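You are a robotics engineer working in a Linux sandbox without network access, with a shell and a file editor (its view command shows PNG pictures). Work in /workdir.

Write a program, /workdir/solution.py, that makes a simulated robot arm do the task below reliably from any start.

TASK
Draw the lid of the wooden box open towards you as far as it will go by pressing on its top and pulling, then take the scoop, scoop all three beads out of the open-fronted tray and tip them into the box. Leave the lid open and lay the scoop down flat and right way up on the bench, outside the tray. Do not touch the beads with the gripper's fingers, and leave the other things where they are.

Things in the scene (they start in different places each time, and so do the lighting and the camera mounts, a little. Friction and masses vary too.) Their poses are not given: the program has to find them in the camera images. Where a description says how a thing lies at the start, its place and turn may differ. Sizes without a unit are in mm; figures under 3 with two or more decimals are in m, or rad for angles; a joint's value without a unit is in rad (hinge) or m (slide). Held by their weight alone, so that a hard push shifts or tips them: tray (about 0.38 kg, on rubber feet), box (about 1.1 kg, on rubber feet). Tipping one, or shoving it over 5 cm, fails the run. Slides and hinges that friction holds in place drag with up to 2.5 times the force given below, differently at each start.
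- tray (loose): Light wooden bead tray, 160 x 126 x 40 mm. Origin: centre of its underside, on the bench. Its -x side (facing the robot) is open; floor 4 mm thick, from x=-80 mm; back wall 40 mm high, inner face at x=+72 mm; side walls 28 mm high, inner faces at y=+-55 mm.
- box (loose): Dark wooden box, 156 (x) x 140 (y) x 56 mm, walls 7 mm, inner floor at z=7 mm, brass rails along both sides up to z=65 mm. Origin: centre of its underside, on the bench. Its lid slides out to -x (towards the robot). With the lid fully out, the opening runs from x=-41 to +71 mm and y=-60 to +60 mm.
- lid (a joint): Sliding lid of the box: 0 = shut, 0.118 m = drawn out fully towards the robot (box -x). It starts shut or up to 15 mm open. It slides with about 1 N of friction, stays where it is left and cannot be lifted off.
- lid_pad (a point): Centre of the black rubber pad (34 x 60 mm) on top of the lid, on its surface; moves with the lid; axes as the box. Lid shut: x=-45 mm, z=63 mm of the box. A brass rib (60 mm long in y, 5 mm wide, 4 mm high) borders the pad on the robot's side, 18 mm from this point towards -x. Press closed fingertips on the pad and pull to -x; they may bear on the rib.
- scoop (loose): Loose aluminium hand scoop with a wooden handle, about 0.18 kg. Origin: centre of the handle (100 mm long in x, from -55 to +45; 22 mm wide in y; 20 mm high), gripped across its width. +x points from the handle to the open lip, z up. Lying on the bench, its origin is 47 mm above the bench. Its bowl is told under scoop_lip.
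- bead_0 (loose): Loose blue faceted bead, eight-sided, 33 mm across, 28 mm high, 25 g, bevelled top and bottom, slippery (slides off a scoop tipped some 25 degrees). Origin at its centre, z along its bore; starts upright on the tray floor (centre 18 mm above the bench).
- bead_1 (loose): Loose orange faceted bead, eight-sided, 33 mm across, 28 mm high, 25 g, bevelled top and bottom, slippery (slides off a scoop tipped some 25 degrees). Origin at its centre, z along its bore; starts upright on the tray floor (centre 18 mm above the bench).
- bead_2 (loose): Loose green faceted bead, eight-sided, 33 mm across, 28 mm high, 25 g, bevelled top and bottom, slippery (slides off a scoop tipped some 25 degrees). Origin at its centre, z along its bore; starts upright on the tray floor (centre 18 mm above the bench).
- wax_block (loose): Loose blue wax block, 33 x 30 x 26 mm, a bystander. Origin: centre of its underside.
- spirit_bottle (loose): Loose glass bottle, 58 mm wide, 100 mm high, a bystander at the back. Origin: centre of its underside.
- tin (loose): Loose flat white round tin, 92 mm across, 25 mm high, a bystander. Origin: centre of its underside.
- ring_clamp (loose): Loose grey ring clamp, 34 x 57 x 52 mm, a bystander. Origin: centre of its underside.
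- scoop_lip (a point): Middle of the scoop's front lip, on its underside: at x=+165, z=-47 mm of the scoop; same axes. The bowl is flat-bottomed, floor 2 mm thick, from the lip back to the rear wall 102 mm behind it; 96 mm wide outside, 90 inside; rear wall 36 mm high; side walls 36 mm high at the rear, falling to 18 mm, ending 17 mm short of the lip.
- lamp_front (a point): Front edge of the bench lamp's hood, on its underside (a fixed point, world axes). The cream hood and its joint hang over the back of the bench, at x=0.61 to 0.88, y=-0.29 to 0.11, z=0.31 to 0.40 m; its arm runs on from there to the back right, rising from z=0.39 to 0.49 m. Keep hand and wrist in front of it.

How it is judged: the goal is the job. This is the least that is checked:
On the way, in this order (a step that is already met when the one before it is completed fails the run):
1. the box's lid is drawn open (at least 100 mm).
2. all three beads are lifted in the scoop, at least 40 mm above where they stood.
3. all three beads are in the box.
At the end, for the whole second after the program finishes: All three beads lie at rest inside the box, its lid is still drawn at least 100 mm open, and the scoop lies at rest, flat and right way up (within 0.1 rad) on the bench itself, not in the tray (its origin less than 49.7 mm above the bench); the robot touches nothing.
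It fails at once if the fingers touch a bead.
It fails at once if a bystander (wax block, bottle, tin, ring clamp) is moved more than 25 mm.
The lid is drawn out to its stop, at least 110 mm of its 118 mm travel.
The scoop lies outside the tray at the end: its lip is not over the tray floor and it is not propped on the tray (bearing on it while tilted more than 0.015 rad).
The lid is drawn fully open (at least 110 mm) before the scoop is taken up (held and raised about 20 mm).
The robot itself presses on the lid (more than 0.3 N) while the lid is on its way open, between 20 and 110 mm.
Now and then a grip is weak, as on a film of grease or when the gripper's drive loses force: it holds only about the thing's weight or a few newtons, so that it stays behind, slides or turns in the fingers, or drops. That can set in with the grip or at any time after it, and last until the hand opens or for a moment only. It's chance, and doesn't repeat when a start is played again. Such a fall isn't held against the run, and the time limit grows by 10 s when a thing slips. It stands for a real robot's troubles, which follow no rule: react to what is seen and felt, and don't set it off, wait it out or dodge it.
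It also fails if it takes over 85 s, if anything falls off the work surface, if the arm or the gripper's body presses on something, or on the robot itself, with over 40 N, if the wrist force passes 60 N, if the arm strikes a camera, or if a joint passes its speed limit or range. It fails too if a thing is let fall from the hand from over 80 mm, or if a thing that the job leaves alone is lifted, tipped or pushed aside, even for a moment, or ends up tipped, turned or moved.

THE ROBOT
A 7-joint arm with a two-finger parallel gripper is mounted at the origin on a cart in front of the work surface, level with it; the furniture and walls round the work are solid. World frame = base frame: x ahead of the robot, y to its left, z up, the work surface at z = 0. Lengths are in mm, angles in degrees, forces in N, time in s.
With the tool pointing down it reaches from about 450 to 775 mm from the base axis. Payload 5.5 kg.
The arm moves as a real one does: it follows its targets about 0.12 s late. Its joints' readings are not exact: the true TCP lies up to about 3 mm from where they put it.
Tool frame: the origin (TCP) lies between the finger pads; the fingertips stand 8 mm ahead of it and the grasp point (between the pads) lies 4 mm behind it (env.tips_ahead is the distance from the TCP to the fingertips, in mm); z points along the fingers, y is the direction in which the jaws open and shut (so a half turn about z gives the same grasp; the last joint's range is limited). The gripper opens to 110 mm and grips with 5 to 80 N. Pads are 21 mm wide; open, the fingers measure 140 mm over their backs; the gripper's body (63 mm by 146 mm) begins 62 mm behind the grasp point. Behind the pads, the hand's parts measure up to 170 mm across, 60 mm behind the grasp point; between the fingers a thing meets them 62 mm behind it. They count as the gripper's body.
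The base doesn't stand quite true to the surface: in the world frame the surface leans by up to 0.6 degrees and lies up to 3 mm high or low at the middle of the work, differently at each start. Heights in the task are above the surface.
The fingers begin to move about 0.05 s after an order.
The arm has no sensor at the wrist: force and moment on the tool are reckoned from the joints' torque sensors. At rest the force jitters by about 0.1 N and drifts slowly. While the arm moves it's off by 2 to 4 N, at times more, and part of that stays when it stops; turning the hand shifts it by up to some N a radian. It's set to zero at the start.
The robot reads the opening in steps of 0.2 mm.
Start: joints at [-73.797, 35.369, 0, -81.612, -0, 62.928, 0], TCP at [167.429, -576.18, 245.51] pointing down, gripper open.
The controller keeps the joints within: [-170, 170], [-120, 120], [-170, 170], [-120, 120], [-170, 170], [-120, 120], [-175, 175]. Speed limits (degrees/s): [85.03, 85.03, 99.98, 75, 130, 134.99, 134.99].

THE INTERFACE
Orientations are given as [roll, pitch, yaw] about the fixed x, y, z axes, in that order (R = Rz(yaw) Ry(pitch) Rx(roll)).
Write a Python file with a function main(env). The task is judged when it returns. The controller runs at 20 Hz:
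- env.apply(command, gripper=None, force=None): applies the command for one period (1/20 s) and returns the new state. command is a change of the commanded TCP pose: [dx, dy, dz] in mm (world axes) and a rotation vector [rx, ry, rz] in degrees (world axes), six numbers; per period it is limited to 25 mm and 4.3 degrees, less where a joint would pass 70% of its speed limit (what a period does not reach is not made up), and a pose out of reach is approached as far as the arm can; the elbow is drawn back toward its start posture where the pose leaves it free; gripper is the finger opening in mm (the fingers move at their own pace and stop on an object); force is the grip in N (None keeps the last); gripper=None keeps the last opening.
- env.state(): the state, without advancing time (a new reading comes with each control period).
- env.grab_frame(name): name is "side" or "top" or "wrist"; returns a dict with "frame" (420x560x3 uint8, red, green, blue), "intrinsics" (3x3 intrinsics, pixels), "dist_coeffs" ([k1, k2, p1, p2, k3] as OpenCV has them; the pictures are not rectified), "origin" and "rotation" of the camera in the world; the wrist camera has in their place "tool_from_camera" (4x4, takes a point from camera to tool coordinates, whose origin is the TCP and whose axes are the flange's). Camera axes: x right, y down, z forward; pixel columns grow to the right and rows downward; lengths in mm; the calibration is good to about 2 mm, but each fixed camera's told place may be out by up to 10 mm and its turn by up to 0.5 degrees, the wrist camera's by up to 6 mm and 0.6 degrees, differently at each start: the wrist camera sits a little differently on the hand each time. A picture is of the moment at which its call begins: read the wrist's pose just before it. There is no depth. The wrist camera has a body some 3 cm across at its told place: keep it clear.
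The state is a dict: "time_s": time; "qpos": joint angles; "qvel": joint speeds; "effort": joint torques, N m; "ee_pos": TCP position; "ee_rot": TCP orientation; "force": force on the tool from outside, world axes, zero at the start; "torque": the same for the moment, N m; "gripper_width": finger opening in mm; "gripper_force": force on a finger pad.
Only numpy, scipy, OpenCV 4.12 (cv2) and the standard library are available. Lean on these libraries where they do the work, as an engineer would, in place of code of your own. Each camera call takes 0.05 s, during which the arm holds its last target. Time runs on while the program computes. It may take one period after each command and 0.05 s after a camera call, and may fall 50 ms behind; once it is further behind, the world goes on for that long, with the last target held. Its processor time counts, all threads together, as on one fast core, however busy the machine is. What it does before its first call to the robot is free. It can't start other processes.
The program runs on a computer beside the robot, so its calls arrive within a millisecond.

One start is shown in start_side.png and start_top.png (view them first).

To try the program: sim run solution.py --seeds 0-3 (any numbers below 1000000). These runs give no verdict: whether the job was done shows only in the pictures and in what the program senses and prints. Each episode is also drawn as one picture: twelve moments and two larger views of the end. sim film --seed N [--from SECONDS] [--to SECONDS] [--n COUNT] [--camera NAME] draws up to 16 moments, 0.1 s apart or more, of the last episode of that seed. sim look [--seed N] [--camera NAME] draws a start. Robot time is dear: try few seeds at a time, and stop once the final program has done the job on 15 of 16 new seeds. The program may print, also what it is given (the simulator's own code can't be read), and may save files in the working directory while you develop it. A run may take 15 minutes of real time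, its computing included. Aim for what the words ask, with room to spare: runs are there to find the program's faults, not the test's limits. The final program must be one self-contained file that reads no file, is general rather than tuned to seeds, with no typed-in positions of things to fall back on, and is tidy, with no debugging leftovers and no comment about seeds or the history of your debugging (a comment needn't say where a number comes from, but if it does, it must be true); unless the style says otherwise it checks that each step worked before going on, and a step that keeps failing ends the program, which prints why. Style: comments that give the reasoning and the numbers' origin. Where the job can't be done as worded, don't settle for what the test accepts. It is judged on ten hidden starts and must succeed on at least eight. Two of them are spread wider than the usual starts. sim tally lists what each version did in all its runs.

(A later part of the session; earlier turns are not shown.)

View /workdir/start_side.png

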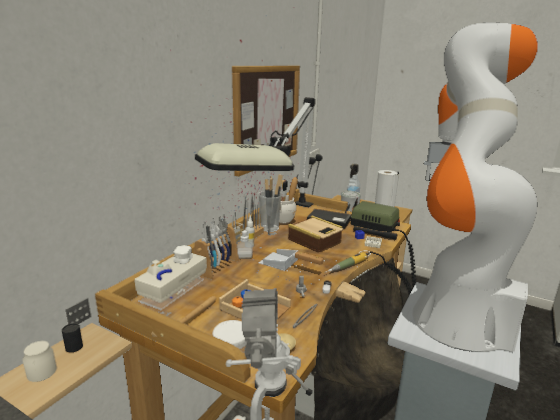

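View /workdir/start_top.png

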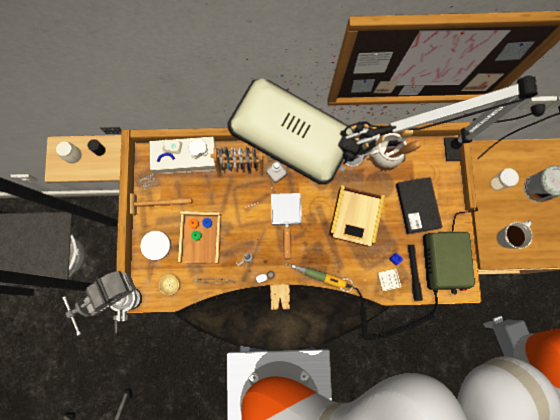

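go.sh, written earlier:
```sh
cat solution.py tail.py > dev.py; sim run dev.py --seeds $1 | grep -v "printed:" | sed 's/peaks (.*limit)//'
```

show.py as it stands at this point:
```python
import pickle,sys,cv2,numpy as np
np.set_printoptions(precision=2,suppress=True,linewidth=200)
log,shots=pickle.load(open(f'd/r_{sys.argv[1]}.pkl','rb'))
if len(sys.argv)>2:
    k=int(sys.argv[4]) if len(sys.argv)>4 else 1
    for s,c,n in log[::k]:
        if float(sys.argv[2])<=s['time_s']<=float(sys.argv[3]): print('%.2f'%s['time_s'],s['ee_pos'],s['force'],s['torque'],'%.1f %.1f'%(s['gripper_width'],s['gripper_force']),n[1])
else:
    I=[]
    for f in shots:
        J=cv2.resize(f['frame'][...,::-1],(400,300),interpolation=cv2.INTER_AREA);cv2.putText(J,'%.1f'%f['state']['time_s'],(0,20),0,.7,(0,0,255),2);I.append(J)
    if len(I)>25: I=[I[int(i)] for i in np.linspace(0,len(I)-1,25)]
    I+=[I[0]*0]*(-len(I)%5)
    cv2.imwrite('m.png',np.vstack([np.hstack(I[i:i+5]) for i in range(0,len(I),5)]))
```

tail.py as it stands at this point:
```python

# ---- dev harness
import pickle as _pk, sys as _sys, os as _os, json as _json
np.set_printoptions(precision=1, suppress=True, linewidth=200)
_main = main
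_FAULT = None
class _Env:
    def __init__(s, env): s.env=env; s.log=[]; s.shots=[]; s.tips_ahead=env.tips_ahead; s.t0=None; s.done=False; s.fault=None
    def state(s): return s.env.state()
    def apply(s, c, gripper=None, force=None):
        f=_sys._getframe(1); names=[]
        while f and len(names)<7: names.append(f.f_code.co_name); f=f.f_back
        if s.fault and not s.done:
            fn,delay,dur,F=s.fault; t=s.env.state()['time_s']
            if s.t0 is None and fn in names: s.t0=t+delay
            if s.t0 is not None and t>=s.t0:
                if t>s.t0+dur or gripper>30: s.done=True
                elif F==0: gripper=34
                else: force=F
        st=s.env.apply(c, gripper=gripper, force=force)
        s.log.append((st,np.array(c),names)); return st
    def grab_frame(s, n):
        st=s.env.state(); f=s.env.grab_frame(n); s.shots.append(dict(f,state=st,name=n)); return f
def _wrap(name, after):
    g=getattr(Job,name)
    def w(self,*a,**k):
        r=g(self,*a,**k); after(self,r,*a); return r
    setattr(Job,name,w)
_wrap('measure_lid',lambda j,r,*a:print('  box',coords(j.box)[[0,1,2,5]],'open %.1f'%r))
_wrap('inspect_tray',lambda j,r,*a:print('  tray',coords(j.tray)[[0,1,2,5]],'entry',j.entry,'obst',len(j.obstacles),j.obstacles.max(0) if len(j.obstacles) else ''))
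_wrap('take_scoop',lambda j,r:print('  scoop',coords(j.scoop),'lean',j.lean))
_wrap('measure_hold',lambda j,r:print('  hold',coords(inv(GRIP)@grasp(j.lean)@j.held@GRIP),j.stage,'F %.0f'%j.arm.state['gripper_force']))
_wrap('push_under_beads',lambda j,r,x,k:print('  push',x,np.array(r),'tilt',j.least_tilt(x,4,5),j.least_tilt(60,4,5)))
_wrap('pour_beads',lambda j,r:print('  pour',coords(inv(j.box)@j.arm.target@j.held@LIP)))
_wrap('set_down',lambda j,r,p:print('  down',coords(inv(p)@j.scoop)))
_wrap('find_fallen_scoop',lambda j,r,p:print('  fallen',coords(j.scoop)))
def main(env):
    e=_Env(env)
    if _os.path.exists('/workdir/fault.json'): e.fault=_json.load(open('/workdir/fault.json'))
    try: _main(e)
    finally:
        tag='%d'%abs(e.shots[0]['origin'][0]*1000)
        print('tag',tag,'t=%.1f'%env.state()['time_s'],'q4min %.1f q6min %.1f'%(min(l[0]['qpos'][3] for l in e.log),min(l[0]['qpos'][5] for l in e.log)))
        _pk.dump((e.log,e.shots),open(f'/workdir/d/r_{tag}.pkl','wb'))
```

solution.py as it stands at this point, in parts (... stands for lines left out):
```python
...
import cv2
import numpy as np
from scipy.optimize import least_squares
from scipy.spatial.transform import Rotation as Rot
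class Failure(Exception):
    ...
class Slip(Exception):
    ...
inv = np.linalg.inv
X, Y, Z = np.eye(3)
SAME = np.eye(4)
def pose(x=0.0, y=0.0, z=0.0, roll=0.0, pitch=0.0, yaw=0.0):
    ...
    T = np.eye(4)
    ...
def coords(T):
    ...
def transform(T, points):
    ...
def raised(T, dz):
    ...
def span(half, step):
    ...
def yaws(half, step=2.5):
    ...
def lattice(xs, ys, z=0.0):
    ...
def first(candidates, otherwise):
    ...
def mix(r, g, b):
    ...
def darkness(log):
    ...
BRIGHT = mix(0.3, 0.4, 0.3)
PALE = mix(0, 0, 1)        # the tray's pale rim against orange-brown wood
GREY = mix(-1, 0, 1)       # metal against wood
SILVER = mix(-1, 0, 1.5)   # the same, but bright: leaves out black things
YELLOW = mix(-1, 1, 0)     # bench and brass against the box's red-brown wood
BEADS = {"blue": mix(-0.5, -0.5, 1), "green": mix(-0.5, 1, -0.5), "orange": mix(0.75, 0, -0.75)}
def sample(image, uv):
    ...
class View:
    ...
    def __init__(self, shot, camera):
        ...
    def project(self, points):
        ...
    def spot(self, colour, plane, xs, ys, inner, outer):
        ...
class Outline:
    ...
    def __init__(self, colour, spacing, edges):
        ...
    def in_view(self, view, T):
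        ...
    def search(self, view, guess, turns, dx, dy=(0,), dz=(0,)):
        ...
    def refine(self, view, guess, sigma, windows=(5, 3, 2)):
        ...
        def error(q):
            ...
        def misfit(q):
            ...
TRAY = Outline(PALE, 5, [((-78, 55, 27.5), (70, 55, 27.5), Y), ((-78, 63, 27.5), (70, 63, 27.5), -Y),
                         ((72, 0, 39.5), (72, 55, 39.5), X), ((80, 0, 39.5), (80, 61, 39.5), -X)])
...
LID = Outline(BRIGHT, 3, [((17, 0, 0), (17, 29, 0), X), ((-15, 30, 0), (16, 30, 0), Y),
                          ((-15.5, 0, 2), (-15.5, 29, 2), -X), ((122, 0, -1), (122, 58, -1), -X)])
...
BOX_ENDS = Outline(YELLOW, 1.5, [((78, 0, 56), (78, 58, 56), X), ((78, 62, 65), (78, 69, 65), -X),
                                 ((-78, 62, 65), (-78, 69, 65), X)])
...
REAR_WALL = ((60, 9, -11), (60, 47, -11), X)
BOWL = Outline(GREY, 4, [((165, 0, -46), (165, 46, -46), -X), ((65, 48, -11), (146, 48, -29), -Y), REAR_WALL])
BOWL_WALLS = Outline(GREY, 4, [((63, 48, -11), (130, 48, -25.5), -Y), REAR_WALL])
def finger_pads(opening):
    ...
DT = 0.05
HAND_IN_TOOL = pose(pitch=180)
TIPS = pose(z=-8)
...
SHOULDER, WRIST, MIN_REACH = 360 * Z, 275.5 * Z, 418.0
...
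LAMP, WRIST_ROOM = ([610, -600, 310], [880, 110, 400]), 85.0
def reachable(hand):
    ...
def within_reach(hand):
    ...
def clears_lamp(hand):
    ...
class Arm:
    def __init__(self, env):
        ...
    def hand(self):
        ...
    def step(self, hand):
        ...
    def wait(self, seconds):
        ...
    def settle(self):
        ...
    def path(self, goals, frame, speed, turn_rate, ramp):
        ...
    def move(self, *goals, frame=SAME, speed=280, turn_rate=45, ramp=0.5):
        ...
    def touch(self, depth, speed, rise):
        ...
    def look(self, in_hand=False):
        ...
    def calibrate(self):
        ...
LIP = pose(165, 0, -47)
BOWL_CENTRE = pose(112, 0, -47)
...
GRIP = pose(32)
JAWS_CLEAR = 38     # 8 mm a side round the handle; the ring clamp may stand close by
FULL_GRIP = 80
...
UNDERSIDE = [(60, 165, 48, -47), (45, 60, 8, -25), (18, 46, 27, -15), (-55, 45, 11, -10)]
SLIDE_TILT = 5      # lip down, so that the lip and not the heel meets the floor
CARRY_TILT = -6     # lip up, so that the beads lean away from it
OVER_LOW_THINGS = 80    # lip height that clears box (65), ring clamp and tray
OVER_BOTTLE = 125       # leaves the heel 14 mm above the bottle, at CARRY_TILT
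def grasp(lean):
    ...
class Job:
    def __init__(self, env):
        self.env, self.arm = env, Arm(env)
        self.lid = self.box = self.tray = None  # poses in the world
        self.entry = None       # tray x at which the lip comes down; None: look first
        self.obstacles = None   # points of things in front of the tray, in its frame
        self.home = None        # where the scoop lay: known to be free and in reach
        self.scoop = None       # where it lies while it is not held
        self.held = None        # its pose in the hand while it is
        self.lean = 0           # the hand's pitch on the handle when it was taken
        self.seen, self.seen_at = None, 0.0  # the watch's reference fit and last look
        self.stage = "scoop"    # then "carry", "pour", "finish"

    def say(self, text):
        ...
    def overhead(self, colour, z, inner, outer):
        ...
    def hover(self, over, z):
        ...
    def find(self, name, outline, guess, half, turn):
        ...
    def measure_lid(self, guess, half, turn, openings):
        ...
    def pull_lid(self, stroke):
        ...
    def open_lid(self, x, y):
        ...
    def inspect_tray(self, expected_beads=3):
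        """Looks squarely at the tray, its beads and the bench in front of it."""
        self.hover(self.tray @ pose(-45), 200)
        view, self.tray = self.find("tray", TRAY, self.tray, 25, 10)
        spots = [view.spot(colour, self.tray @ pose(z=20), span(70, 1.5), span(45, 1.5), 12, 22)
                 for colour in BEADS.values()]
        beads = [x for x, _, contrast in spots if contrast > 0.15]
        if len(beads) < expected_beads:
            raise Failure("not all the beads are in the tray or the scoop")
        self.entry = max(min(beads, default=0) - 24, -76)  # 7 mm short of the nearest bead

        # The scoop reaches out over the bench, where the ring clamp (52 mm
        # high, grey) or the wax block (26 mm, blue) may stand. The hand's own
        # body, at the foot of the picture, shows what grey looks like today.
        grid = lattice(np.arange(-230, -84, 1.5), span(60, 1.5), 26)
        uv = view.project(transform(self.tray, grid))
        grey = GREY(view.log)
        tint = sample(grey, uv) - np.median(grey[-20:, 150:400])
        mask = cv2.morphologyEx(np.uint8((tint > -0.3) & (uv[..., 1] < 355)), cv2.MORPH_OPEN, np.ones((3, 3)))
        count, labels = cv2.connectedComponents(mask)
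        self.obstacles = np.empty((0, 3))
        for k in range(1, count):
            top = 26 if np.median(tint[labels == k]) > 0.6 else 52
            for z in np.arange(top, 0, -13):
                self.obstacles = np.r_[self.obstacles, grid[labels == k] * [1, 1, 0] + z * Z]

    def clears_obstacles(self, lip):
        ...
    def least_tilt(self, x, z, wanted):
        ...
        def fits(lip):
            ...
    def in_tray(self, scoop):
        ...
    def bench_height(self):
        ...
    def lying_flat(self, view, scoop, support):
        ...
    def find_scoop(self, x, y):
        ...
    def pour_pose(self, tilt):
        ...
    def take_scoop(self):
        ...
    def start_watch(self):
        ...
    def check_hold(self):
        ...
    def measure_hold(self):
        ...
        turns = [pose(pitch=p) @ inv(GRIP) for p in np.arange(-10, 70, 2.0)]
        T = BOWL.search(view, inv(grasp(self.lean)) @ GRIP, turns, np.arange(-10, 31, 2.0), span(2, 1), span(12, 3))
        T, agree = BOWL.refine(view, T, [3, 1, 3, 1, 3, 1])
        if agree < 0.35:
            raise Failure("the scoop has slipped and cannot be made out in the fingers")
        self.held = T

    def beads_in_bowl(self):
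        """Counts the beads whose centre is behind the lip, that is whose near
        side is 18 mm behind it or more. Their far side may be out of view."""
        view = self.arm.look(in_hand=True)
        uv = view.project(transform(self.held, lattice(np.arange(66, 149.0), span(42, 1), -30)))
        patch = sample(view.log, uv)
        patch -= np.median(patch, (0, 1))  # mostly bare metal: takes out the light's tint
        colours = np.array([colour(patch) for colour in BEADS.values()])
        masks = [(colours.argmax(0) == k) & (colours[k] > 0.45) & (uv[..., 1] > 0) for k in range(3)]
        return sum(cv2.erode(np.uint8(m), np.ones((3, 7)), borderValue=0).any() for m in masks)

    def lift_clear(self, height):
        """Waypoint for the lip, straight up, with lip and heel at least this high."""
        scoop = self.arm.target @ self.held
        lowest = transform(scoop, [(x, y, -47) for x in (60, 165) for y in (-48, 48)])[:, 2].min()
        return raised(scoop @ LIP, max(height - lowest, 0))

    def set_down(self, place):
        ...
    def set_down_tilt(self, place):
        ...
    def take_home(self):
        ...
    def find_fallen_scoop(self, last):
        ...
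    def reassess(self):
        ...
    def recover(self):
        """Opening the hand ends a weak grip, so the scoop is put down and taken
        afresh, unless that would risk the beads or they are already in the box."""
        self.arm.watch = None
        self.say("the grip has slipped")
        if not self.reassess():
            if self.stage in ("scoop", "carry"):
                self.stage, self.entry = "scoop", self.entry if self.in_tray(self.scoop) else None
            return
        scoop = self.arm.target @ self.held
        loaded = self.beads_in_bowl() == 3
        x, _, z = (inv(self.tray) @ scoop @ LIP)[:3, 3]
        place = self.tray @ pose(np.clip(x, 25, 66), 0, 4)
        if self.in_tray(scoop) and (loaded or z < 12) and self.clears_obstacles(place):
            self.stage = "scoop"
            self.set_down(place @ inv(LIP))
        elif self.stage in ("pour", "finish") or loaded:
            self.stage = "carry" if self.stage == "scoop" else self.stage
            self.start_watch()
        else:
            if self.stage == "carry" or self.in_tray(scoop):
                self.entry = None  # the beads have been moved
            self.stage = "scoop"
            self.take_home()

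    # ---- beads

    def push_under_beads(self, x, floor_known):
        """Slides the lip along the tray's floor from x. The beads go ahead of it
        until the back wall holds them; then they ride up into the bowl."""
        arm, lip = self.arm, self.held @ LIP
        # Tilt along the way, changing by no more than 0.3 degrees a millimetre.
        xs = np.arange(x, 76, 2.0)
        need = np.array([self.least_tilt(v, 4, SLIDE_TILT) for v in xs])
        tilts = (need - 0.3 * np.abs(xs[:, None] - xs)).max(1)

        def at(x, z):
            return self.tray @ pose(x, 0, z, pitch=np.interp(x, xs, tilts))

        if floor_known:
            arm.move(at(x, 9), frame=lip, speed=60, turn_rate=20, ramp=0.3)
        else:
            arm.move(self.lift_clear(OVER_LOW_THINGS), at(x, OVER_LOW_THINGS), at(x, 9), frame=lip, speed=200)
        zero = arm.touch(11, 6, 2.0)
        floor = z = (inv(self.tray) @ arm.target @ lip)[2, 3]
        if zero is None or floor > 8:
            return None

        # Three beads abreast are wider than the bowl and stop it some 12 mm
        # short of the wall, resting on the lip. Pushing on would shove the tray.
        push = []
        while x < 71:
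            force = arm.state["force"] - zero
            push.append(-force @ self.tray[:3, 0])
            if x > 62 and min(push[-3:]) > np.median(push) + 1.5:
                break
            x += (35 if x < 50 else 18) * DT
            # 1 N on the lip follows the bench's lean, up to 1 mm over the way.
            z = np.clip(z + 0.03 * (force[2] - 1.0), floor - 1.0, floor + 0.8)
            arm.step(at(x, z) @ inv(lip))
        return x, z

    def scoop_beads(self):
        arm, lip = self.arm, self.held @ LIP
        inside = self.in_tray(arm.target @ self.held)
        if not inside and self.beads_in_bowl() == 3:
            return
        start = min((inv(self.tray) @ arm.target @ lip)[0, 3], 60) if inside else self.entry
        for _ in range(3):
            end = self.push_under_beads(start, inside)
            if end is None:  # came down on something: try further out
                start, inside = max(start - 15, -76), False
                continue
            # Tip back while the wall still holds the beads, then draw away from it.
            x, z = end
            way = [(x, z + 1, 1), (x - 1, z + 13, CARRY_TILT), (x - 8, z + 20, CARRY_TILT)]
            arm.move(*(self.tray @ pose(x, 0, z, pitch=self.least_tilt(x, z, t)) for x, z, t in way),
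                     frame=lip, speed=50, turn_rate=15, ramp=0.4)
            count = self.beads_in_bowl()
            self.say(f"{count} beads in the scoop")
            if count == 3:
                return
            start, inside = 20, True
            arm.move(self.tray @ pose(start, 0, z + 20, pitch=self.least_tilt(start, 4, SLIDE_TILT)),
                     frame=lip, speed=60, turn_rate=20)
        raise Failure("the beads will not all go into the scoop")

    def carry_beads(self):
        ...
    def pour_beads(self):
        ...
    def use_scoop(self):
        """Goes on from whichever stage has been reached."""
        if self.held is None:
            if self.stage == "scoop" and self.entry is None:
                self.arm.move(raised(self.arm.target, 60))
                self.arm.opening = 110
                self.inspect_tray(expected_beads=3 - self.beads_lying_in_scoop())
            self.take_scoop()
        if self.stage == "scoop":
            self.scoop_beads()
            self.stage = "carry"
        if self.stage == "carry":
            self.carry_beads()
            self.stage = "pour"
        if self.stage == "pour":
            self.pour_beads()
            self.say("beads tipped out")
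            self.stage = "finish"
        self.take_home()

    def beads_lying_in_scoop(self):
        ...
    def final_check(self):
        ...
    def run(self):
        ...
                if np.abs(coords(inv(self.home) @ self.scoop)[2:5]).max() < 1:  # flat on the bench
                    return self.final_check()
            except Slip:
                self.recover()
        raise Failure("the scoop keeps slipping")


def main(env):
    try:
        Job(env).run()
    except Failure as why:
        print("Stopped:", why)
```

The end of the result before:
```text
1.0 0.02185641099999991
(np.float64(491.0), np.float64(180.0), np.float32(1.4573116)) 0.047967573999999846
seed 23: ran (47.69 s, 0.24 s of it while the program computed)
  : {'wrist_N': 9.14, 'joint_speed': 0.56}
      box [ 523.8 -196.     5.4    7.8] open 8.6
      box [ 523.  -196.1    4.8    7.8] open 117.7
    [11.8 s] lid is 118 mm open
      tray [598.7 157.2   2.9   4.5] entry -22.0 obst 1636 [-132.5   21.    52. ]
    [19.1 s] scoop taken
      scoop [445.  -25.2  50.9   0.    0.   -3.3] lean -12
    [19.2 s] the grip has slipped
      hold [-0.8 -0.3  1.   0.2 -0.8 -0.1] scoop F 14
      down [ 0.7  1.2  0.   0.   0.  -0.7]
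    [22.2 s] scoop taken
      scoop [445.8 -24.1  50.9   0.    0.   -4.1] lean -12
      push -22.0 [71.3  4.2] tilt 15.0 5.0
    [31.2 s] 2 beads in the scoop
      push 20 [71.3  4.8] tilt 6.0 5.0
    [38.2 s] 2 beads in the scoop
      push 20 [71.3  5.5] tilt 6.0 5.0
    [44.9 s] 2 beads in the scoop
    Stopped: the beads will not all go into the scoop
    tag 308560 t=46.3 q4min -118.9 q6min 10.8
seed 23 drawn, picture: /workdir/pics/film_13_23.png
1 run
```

```bash
cd /workdir; cat > at.py <<'E'
import pickle,cv2,numpy as np,sys
log,shots=pickle.load(open(f'd/r_{sys.argv[1]}.pkl','rb'))
I=[]
for t in sys.argv[2:]:
    f=min([f for f in shots if f['name']=='wrist'],key=lambda f:abs(f['state']['time_s']-float(t)));J=f['frame'][...,::-1].copy();cv2.putText(J,'%.1f'%f['state']['time_s'],(0,20),0,.7,(0,0,255),2);I.append(J)
I+=[I[0]*0]*(-len(I)%3)
cv2.imwrite('m.png',np.vstack([np.hstack(I[i:i+3]) for i in range(0,len(I),3)]))
E
python3 at.py 308560 15 26 27 28 29 31.2 38.2 44.9 42; python3 show.py 308560 18.5 19.6;python3 show.py 308560 26 30 3
```

View /workdir/m.png

```text
18.54 [477.78 -27.17  49.77] [-5.82  5.25  0.48] [-0.17  0.2  -1.16] 38.0 0.0 touch
18.59 [477.78 -27.17  49.03] [-5.45  4.93  0.29] [-0.14  0.19 -1.1 ] 38.0 0.0 touch
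18.64 [477.78 -27.17  48.29] [-4.63  4.81  0.12] [-0.09  0.2  -0.94] 38.0 0.0 touch
18.69 [477.78 -27.16  47.56] [-4.96  5.05 -0.16] [-0.09  0.19 -0.98] 38.0 0.0 wait
18.74 [477.75 -27.16  47.06] [-5.38  4.9  -0.11] [-0.11  0.19 -1.05] 28.8 0.0 wait
18.79 [477.77 -27.16  46.86] [-7.18  4.75  7.77] [-0.25  0.23 -0.98] 21.5 80.0 wait
18.84 [477.83 -27.17  46.84] [-7.07  4.87  9.07] [-0.23  0.2  -0.96] 21.5 80.0 wait
18.89 [477.86 -27.18  46.82] [-7.23  4.76  9.32] [-0.23  0.2  -0.99] 21.5 80.0 wait
18.94 [477.88 -27.17  46.83] [-7.44  5.02  9.15] [-0.24  0.2  -0.99] 21.5 80.0 wait
18.99 [477.89 -27.18  46.83] [-7.45  4.92  9.01] [-0.23  0.18 -1.  ] 21.5 80.0 wait
19.04 [477.88 -27.18  46.82] [-7.24  5.    9.1 ] [-0.24  0.18 -0.99] 21.5 80.0 wait
19.09 [477.86 -27.17  46.77] [-4.77  4.85  1.46] [-0.16  0.13 -0.97] 21.8 25.8 wait
19.24 [477.8  -27.17  46.71] [-4.63  4.45  0.85] [-0.23  0.17 -0.93] 22.0 13.9 move
19.29 [477.8  -27.18  46.75] [-4.59  4.2   0.17] [-0.25  0.18 -0.93] 22.0 13.9 settle
19.44 [477.79 -27.18  46.84] [-4.79  4.39 -0.2 ] [-0.19  0.19 -0.95] 22.0 13.9 move
19.49 [477.77 -27.17  46.88] [-4.56  4.52 -0.01] [-0.2   0.19 -0.93] 22.0 13.9 move
19.54 [477.8  -27.16  47.05] [-4.65  4.27 -1.3 ] [-0.12  0.24 -0.91] 22.0 13.9 move
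19.59 [477.84 -27.14  47.41] [-4.65  4.37 -1.91] [-0.05  0.24 -0.9 ] 22.0 13.9 move
26.09 [460.6  146.33  82.75] [-6.35  4.27  0.64] [-0.43 -0.21 -1.06] 21.5 79.9 touch
26.29 [460.68 146.36  81.78] [-8.67  4.66  3.9 ] [-0.35 -0.44 -1.33] 21.5 79.9 touch
26.44 [462.54 146.47  82.23] [-8.13  4.08  1.29] [-0.23 -0.31 -1.25] 21.5 79.9 push_under_beads
26.64 [467.72 146.9   81.03] [-7.11  5.89  0.85] [-0.24 -0.29 -1.16] 21.5 79.9 push_under_beads
26.79 [470.39 147.1   78.54] [-7.48  4.36  0.51] [-0.15 -0.28 -1.25] 21.5 79.9 push_under_beads
26.99 [474.29 147.42  74.51] [-9.01  6.74  1.08] [-0.16 -0.26 -1.39] 21.5 79.9 push_under_beads
27.14 [477.14 147.65  71.78] [-8.25  4.96  2.85] [-0.45 -0.24 -1.28] 21.5 79.9 push_under_beads
27.34 [481.86 148.02  68.9 ] [-7.06  4.2   1.51] [-0.11 -0.2  -1.06] 21.5 79.9 push_under_beads
27.49 [485.39 148.29  67.65] [-7.95  5.12  2.08] [-0.22 -0.18 -1.17] 21.5 79.9 push_under_beads
27.69 [491.13 148.76  66.35] [-8.62  5.28  2.38] [-0.2  -0.2  -1.35] 21.5 79.9 push_under_beads
27.84 [494.19 148.99  64.02] [-7.86  4.37  2.34] [-0.25 -0.12 -1.03] 21.5 79.9 push_under_beads
28.04 [500.07 149.45  63.21] [-8.18  3.8   1.46] [-0.06 -0.12 -1.21] 21.5 79.9 push_under_beads
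28.19 [504.23 149.8   63.16] [-7.62  4.31  0.87] [ 0.04 -0.13 -1.14] 21.5 79.9 push_under_beads
28.39 [509.86 150.22  61.61] [-6.9   4.56  1.62] [-0.01 -0.12 -0.93] 21.5 79.9 push_under_beads
28.54 [513.76 150.53  60.99] [-7.71  4.37  1.7 ] [-0.06 -0.17 -1.12] 21.5 79.9 push_under_beads
28.74 [519.97 151.03  60.93] [-8.46  4.36  1.76] [-0.   -0.11 -1.2 ] 21.5 79.9 push_under_beads
28.89 [523.29 151.29  60.97] [-8.77  4.57  2.23] [-0.11 -0.1  -1.28] 21.5 79.9 push_under_beads
29.09 [526.52 151.53  60.98] [-10.1    4.81   3.05] [-0.13  0.23 -1.25] 21.5 79.9 push_under_beads
29.24 [528.65 151.72  61.03] [-9.27  4.94  3.43] [-0.21  0.26 -1.07] 21.5 79.9 push_under_beads
29.44 [531.9  151.97  61.19] [-9.69  4.88  2.76] [-0.21  0.28 -1.21] 21.5 79.9 push_under_beads
29.59 [534.02 152.13  61.29] [-9.22  4.86  2.35] [-0.18  0.31 -1.13] 21.5 79.9 push_under_beads
29.79 [537.26 152.38  61.35] [-8.41  4.76  1.42] [-0.09  0.35 -1.01] 21.5 79.9 push_under_beads
29.94 [539.39 152.55  61.34] [-10.28   5.35   1.62] [-0.08  0.29 -1.32] 21.5 79.9 push_under_beads
```

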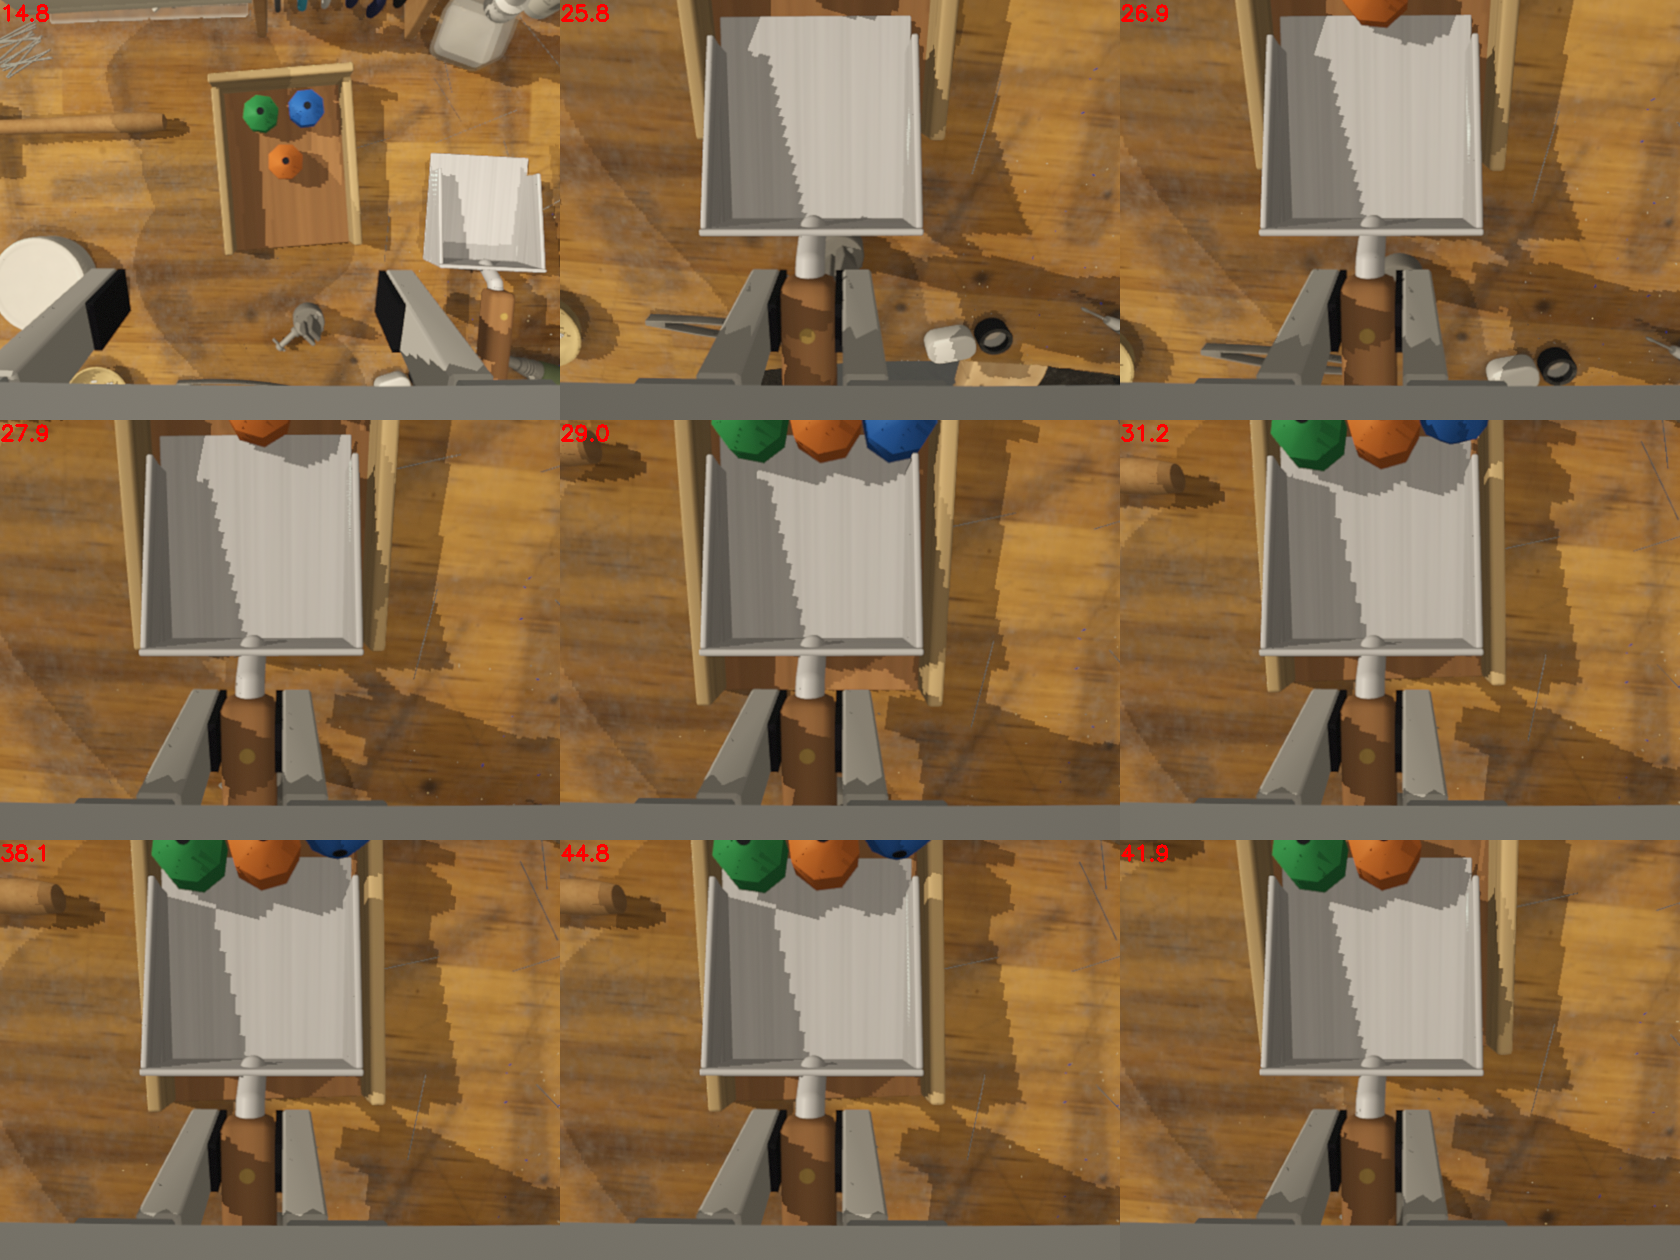

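```bash
cd /workdir; python3 - <<'E'
s=open('solution.py').read()
def rep(a,b):
    global s
    assert s.count(a)==1,a
    s=s.replace(a,b)
rep('''        self.entry = None       # tray x at which the lip comes down; None: look first
''','''        self.beads = None       # their x, y in the tray, nearest first; None: look again
''')
rep('''        beads = [x for x, _, contrast in spots if contrast > 0.15]
        if len(beads) < expected_beads:
            raise Failure("not all the beads are in the tray or the scoop")
        self.entry = max(min(beads, default=0) - 24, -76)  # 7 mm short of the nearest bead
''','''        self.beads = sorted((x, y) for x, y, contrast in spots if contrast > 0.15)
        if len(self.beads) < expected_beads:
            raise Failure("not all the beads are in the tray or the scoop")
''')
a=s.index('    def beads_in_bowl');b=s.index('    def lift_clear')
s=s[:a]+'''    def bead_depths(self):
        """How far behind the lip the near side of each bead in the bowl is.
        Only that side is sure to be in view; from 17 mm on, the lip carries it."""
        view = self.arm.look(in_hand=True)
        xs = np.arange(66, 150.0)
        uv = view.project(transform(self.held, lattice(xs, span(42, 1), -30)))
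        patch = sample(view.log, uv)
        patch -= np.median(patch, (0, 1))  # mostly bare metal: takes out the light's tint
        colours = np.array([colour(patch) for colour in BEADS.values()])
        masks = [(colours.argmax(0) == k) & (colours[k] > 0.45) & (uv[..., 1] > 0) for k in range(3)]
        rows = [cv2.erode(np.uint8(m), np.ones((3, 7)), borderValue=0).any(1) for m in masks]
        return [166 - xs[row][0] for row in rows if row.any()]

    def beads_in_bowl(self):
        return len(self.bead_depths())

'''+s[b:]
a=s.index('    def push_under_beads');b=s.index('            if end is None:')
s=s[:a]+'''    def steering(self):
        """Lip waypoints (x, y) that shift the nearest bead sideways. Pushed
        straight between the other two it parts them, and three abreast are wider
        than the bowl. Pushed at one of them, it is held up and climbs the lip."""
        if len(self.beads or []) < 3:
            return []
        (x, y), (_, left), (_, right) = self.beads
        offset = y - (left + right) / 2
        sway = np.copysign(np.clip((15 - abs(offset)) / 2, 0, 4.5), offset)
        # The lip meets the bevel some 11 mm before the centre; the slant is
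        # 24 degrees at most, so that friction takes the bead along.
        return [(x - 15, -sway), (x - 11, -sway), (x + 9, sway), (42, sway)]

    def push_under_beads(self, x, inside):
        """Slides the lip along the tray's floor from x. The beads go ahead of it
        until the back wall holds them; then they ride up into the bowl. Returns
        the lip's last x, z, or None if it did not come down on the floor."""
        arm, lip = self.arm, self.held @ LIP
        # Tilt along the way, changing by no more than 0.3 degrees a millimetre.
        xs = np.arange(x, 76, 2.0)
        need = np.array([self.least_tilt(v, 4, SLIDE_TILT) for v in xs])
        tilts = (need - 0.3 * np.abs(xs[:, None] - xs)).max(1)

        def at(x, y, z):
            return self.tray @ pose(x, y, z, pitch=np.interp(x, xs, tilts))

        if inside:
            arm.move(at(x, 0, 9), frame=lip, speed=60, turn_rate=20, ramp=0.3)
        else:
            arm.move(self.lift_clear(OVER_LOW_THINGS), at(x, 0, OVER_LOW_THINGS), at(x, 0, 9), frame=lip, speed=200)
        zero = arm.touch(11, 6, 2.0)
        floor = (inv(self.tray) @ arm.target @ lip)[2, 3]
        if zero is None or floor > 8:
            return None
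        here, z = np.array([x, 0.0]), floor

        def slide(goal, speed):
            nonlocal here, z
            for point in np.linspace(here, goal, int(np.linalg.norm(goal - here) / speed / DT) + 2)[1:]:
                # 1 N on the lip follows the bench's lean, up to 1 mm over the way.
                z = np.clip(z + 0.03 * (arm.state["force"][2] - zero[2] - 1.0), floor - 1.0, floor + 0.8)
                arm.step(at(*point, z) @ inv(lip))
            here = np.float64(goal)

        for goal in self.steering():
            if here[0] < goal[0] < 50:
                slide(goal, 35)
        # Just before the outer beads reach the ends of the bowl's sides, sway
        # from wall to wall: the tray's sides shepherd them in front of its mouth.
        side = np.copysign(6.0, here[1])
        for goal in ((53, side), (55, side), (55.5, -side), (57.5, -side), (59, 0)):
            slide(goal, 28)
        # Three abreast stop 5 mm onto the lip, and pushing on would only shove
        # the tray. If one lies deeper, there is room to go right up to the wall.
        slide((71 if max(self.bead_depths(), default=0) > 28 else 63, 0), 22)
        return here[0], z

    def scoop_beads(self):
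        arm, lip = self.arm, self.held @ LIP
        inside = self.in_tray(arm.target @ self.held)
        if inside:
            start = min((inv(self.tray) @ arm.target @ lip)[0, 3], 50)
        elif self.beads_in_bowl() == 3:
            return
        else:
            start = np.clip(self.beads[0][0] - 25, -76, 30)  # 8 mm short of the nearest bead
        for _ in range(3):
            end = self.push_under_beads(start, inside)
'''+s[b:]
rep('''            start, inside = 20, True
''','''            start, inside, self.beads = 28, True, []
''')
rep('''self.stage, self.entry = "scoop", self.entry if self.in_tray(self.scoop) else None''','''self.stage, self.beads = "scoop", [] if self.in_tray(self.scoop) else None''')
rep("self.entry = None  # the beads","self.beads = None  # the beads")
rep("and self.entry is None","and self.beads is None")
rep("if len(self.beads or []) < 3","if len(self.beads) < 3")
open('solution.py','w').write(s)
t=open('tail.py').read()
t=t.replace("'entry',j.entry","'beads',np.ravel(j.beads)").replace("def main(env)","_wrap('bead_depths',lambda j,r:print('  depths',np.array(r)))\ndef main(env)")
open('tail.py','w').write(t)
E
sh go.sh 23; sh go.sh 1; sh go.sh 3
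```

```text
seed 23: ran (46.03 s, 0.28 s of it while the program computed)
  : {'wrist_N': 12.65, 'joint_speed': 0.62}
      box [ 523.8 -196.     5.4    7.8] open 8.6
      box [ 523.1 -196.7    4.8    7.8] open 117.7
    [12.5 s] lid is 118 mm open
      tray [598.6 157.2   2.9   4.5] beads [  2.    0.   47.   19.5  48.5 -21. ] obst 1616 [-132.5   21.    52. ]
    [20.1 s] scoop taken
      scoop [444.5 -25.1  50.9   0.    0.   -3.4] lean -12
      depths []
      depths [21. 21. 22.]
      push -23.0 [63.   4.4] tilt 16.0 5.0
      depths [21. 22. 22.]
    [29.4 s] 3 beads in the scoop
      depths [21. 22. 22.]
      depths [21. 22. 22.]
      depths []
      pour [-28.   0.  67.  -0.  36.  -0.]
    [37.8 s] beads tipped out
      down [ 1.5 -0.2  0.   0.   0.   0.1]
      box [ 522.8 -197.7    5.1    7.3] open 116.9
    [44.6 s] scoop laid down, lid 117 mm open, 3 beads seen in the box
    tag 308560 t=44.6 q4min -118.9 q6min 10.7
seed 23 drawn, picture: /workdir/pics/film_14_23.png
1 run
seed 1: stopped at 52.93 s: the program stopped with an error, or used up its computing time (52.93 s, 0.33 s of it while the program computed)
  : {'wrist_N': 12.19, 'joint_speed': 0.65}
    Traceback (most recent call last):
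      File "/workdir/dev.py", line 943, in main
        _pk.dump((e.log,e.shots),open(f'/workdir/d/r_{tag}.pkl','wb'))
        ~~~~~~~~^^^^^^^^^^^^^^^^^^^^^^^^^^^^^^^^^^^^^^^^^^^^^^^^^^^^^^
    OSError: [Errno 27] File too large
      box [ 547.  -184.9    1.7    9.2] open 8.0
      box [ 545.3 -185.8    1.8    9. ] open 117.1
    [11.7 s] lid is 117 mm open
      tray [588.1 191.    0.2 -13.5] beads [  6.5   3.   45.5  22.5  54.5 -22.5] obst 0 
    [19.4 s] scoop taken
      scoop [496.5  21.1  48.    0.    0.    5.1] lean -14
      depths []
      depths [18. 18. 21.]
      push -18.5 [63.   4.7] tilt 5.0 5.0
      depths [18. 22.]
    [28.8 s] 2 beads in the scoop
      depths [22.]
      push 28 [63.   4.9] tilt 5.0 5.0
      depths [19. 18. 22.]
    [35.9 s] 3 beads in the scoop
      depths [18. 18. 22.]
      depths [18. 18. 22.]
      depths []
      pour [-28.  -0.  67.  -0.  35.  -0.]
    [45.3 s] beads tipped out
      down [ 0.4  0.1  0.   0.   0.  -0.1]
      box [ 544.9 -185.5    3.4    9.1] open 116.5
    [52.9 s] scoop laid down, lid 116 mm open, 3 beads seen in the box
    tag 341090 t=52.9 q4min -119.0 q6min 12.6
seed 1 drawn, picture: /workdir/pics/film_15_1.png
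1 run
seed 3: ran (51.03 s, 0.33 s of it while the program computed)
  : {'wrist_N': 10.06, 'joint_speed': 0.57}
      box [ 585.3 -294.1   -1.1    6. ] open 9.9
      box [ 585.3 -293.9   -4.8    5.9] open 119.2
    [12.7 s] lid is 119 mm open
      tray [551.4 207.1  -0.8  10.1] beads [  0.5   0.   48.5 -21.   48.5  22.5] obst 768 [-177.5   18.    52. ]
    [19.6 s] scoop taken
      scoop [461.8 -19.9  44.2   0.    0.    5.7] lean -17
      depths []
      depths [19. 19. 20.]
      push -24.5 [63.   2.2] tilt 11.0 5.0
      depths [20. 20. 20.]
    [30.4 s] 3 beads in the scoop
      depths [20. 20. 20.]
      depths [20. 20. 20.]
      depths []
      pour [-28.  -0.  67.   0.  30.   0.]
    [41.4 s] beads tipped out
      down [ 2.3  0.4  0.   0.   0.  -0.4]
      box [ 584.9 -292.8   -5.     6.2] open 119.0
    [49.7 s] scoop laid down, lid 119 mm open, 3 beads seen in the box
    tag 318495 t=49.7 q4min -118.9 q6min 1.2
seed 3 drawn, picture: /workdir/pics/film_16_3.png
1 run
```

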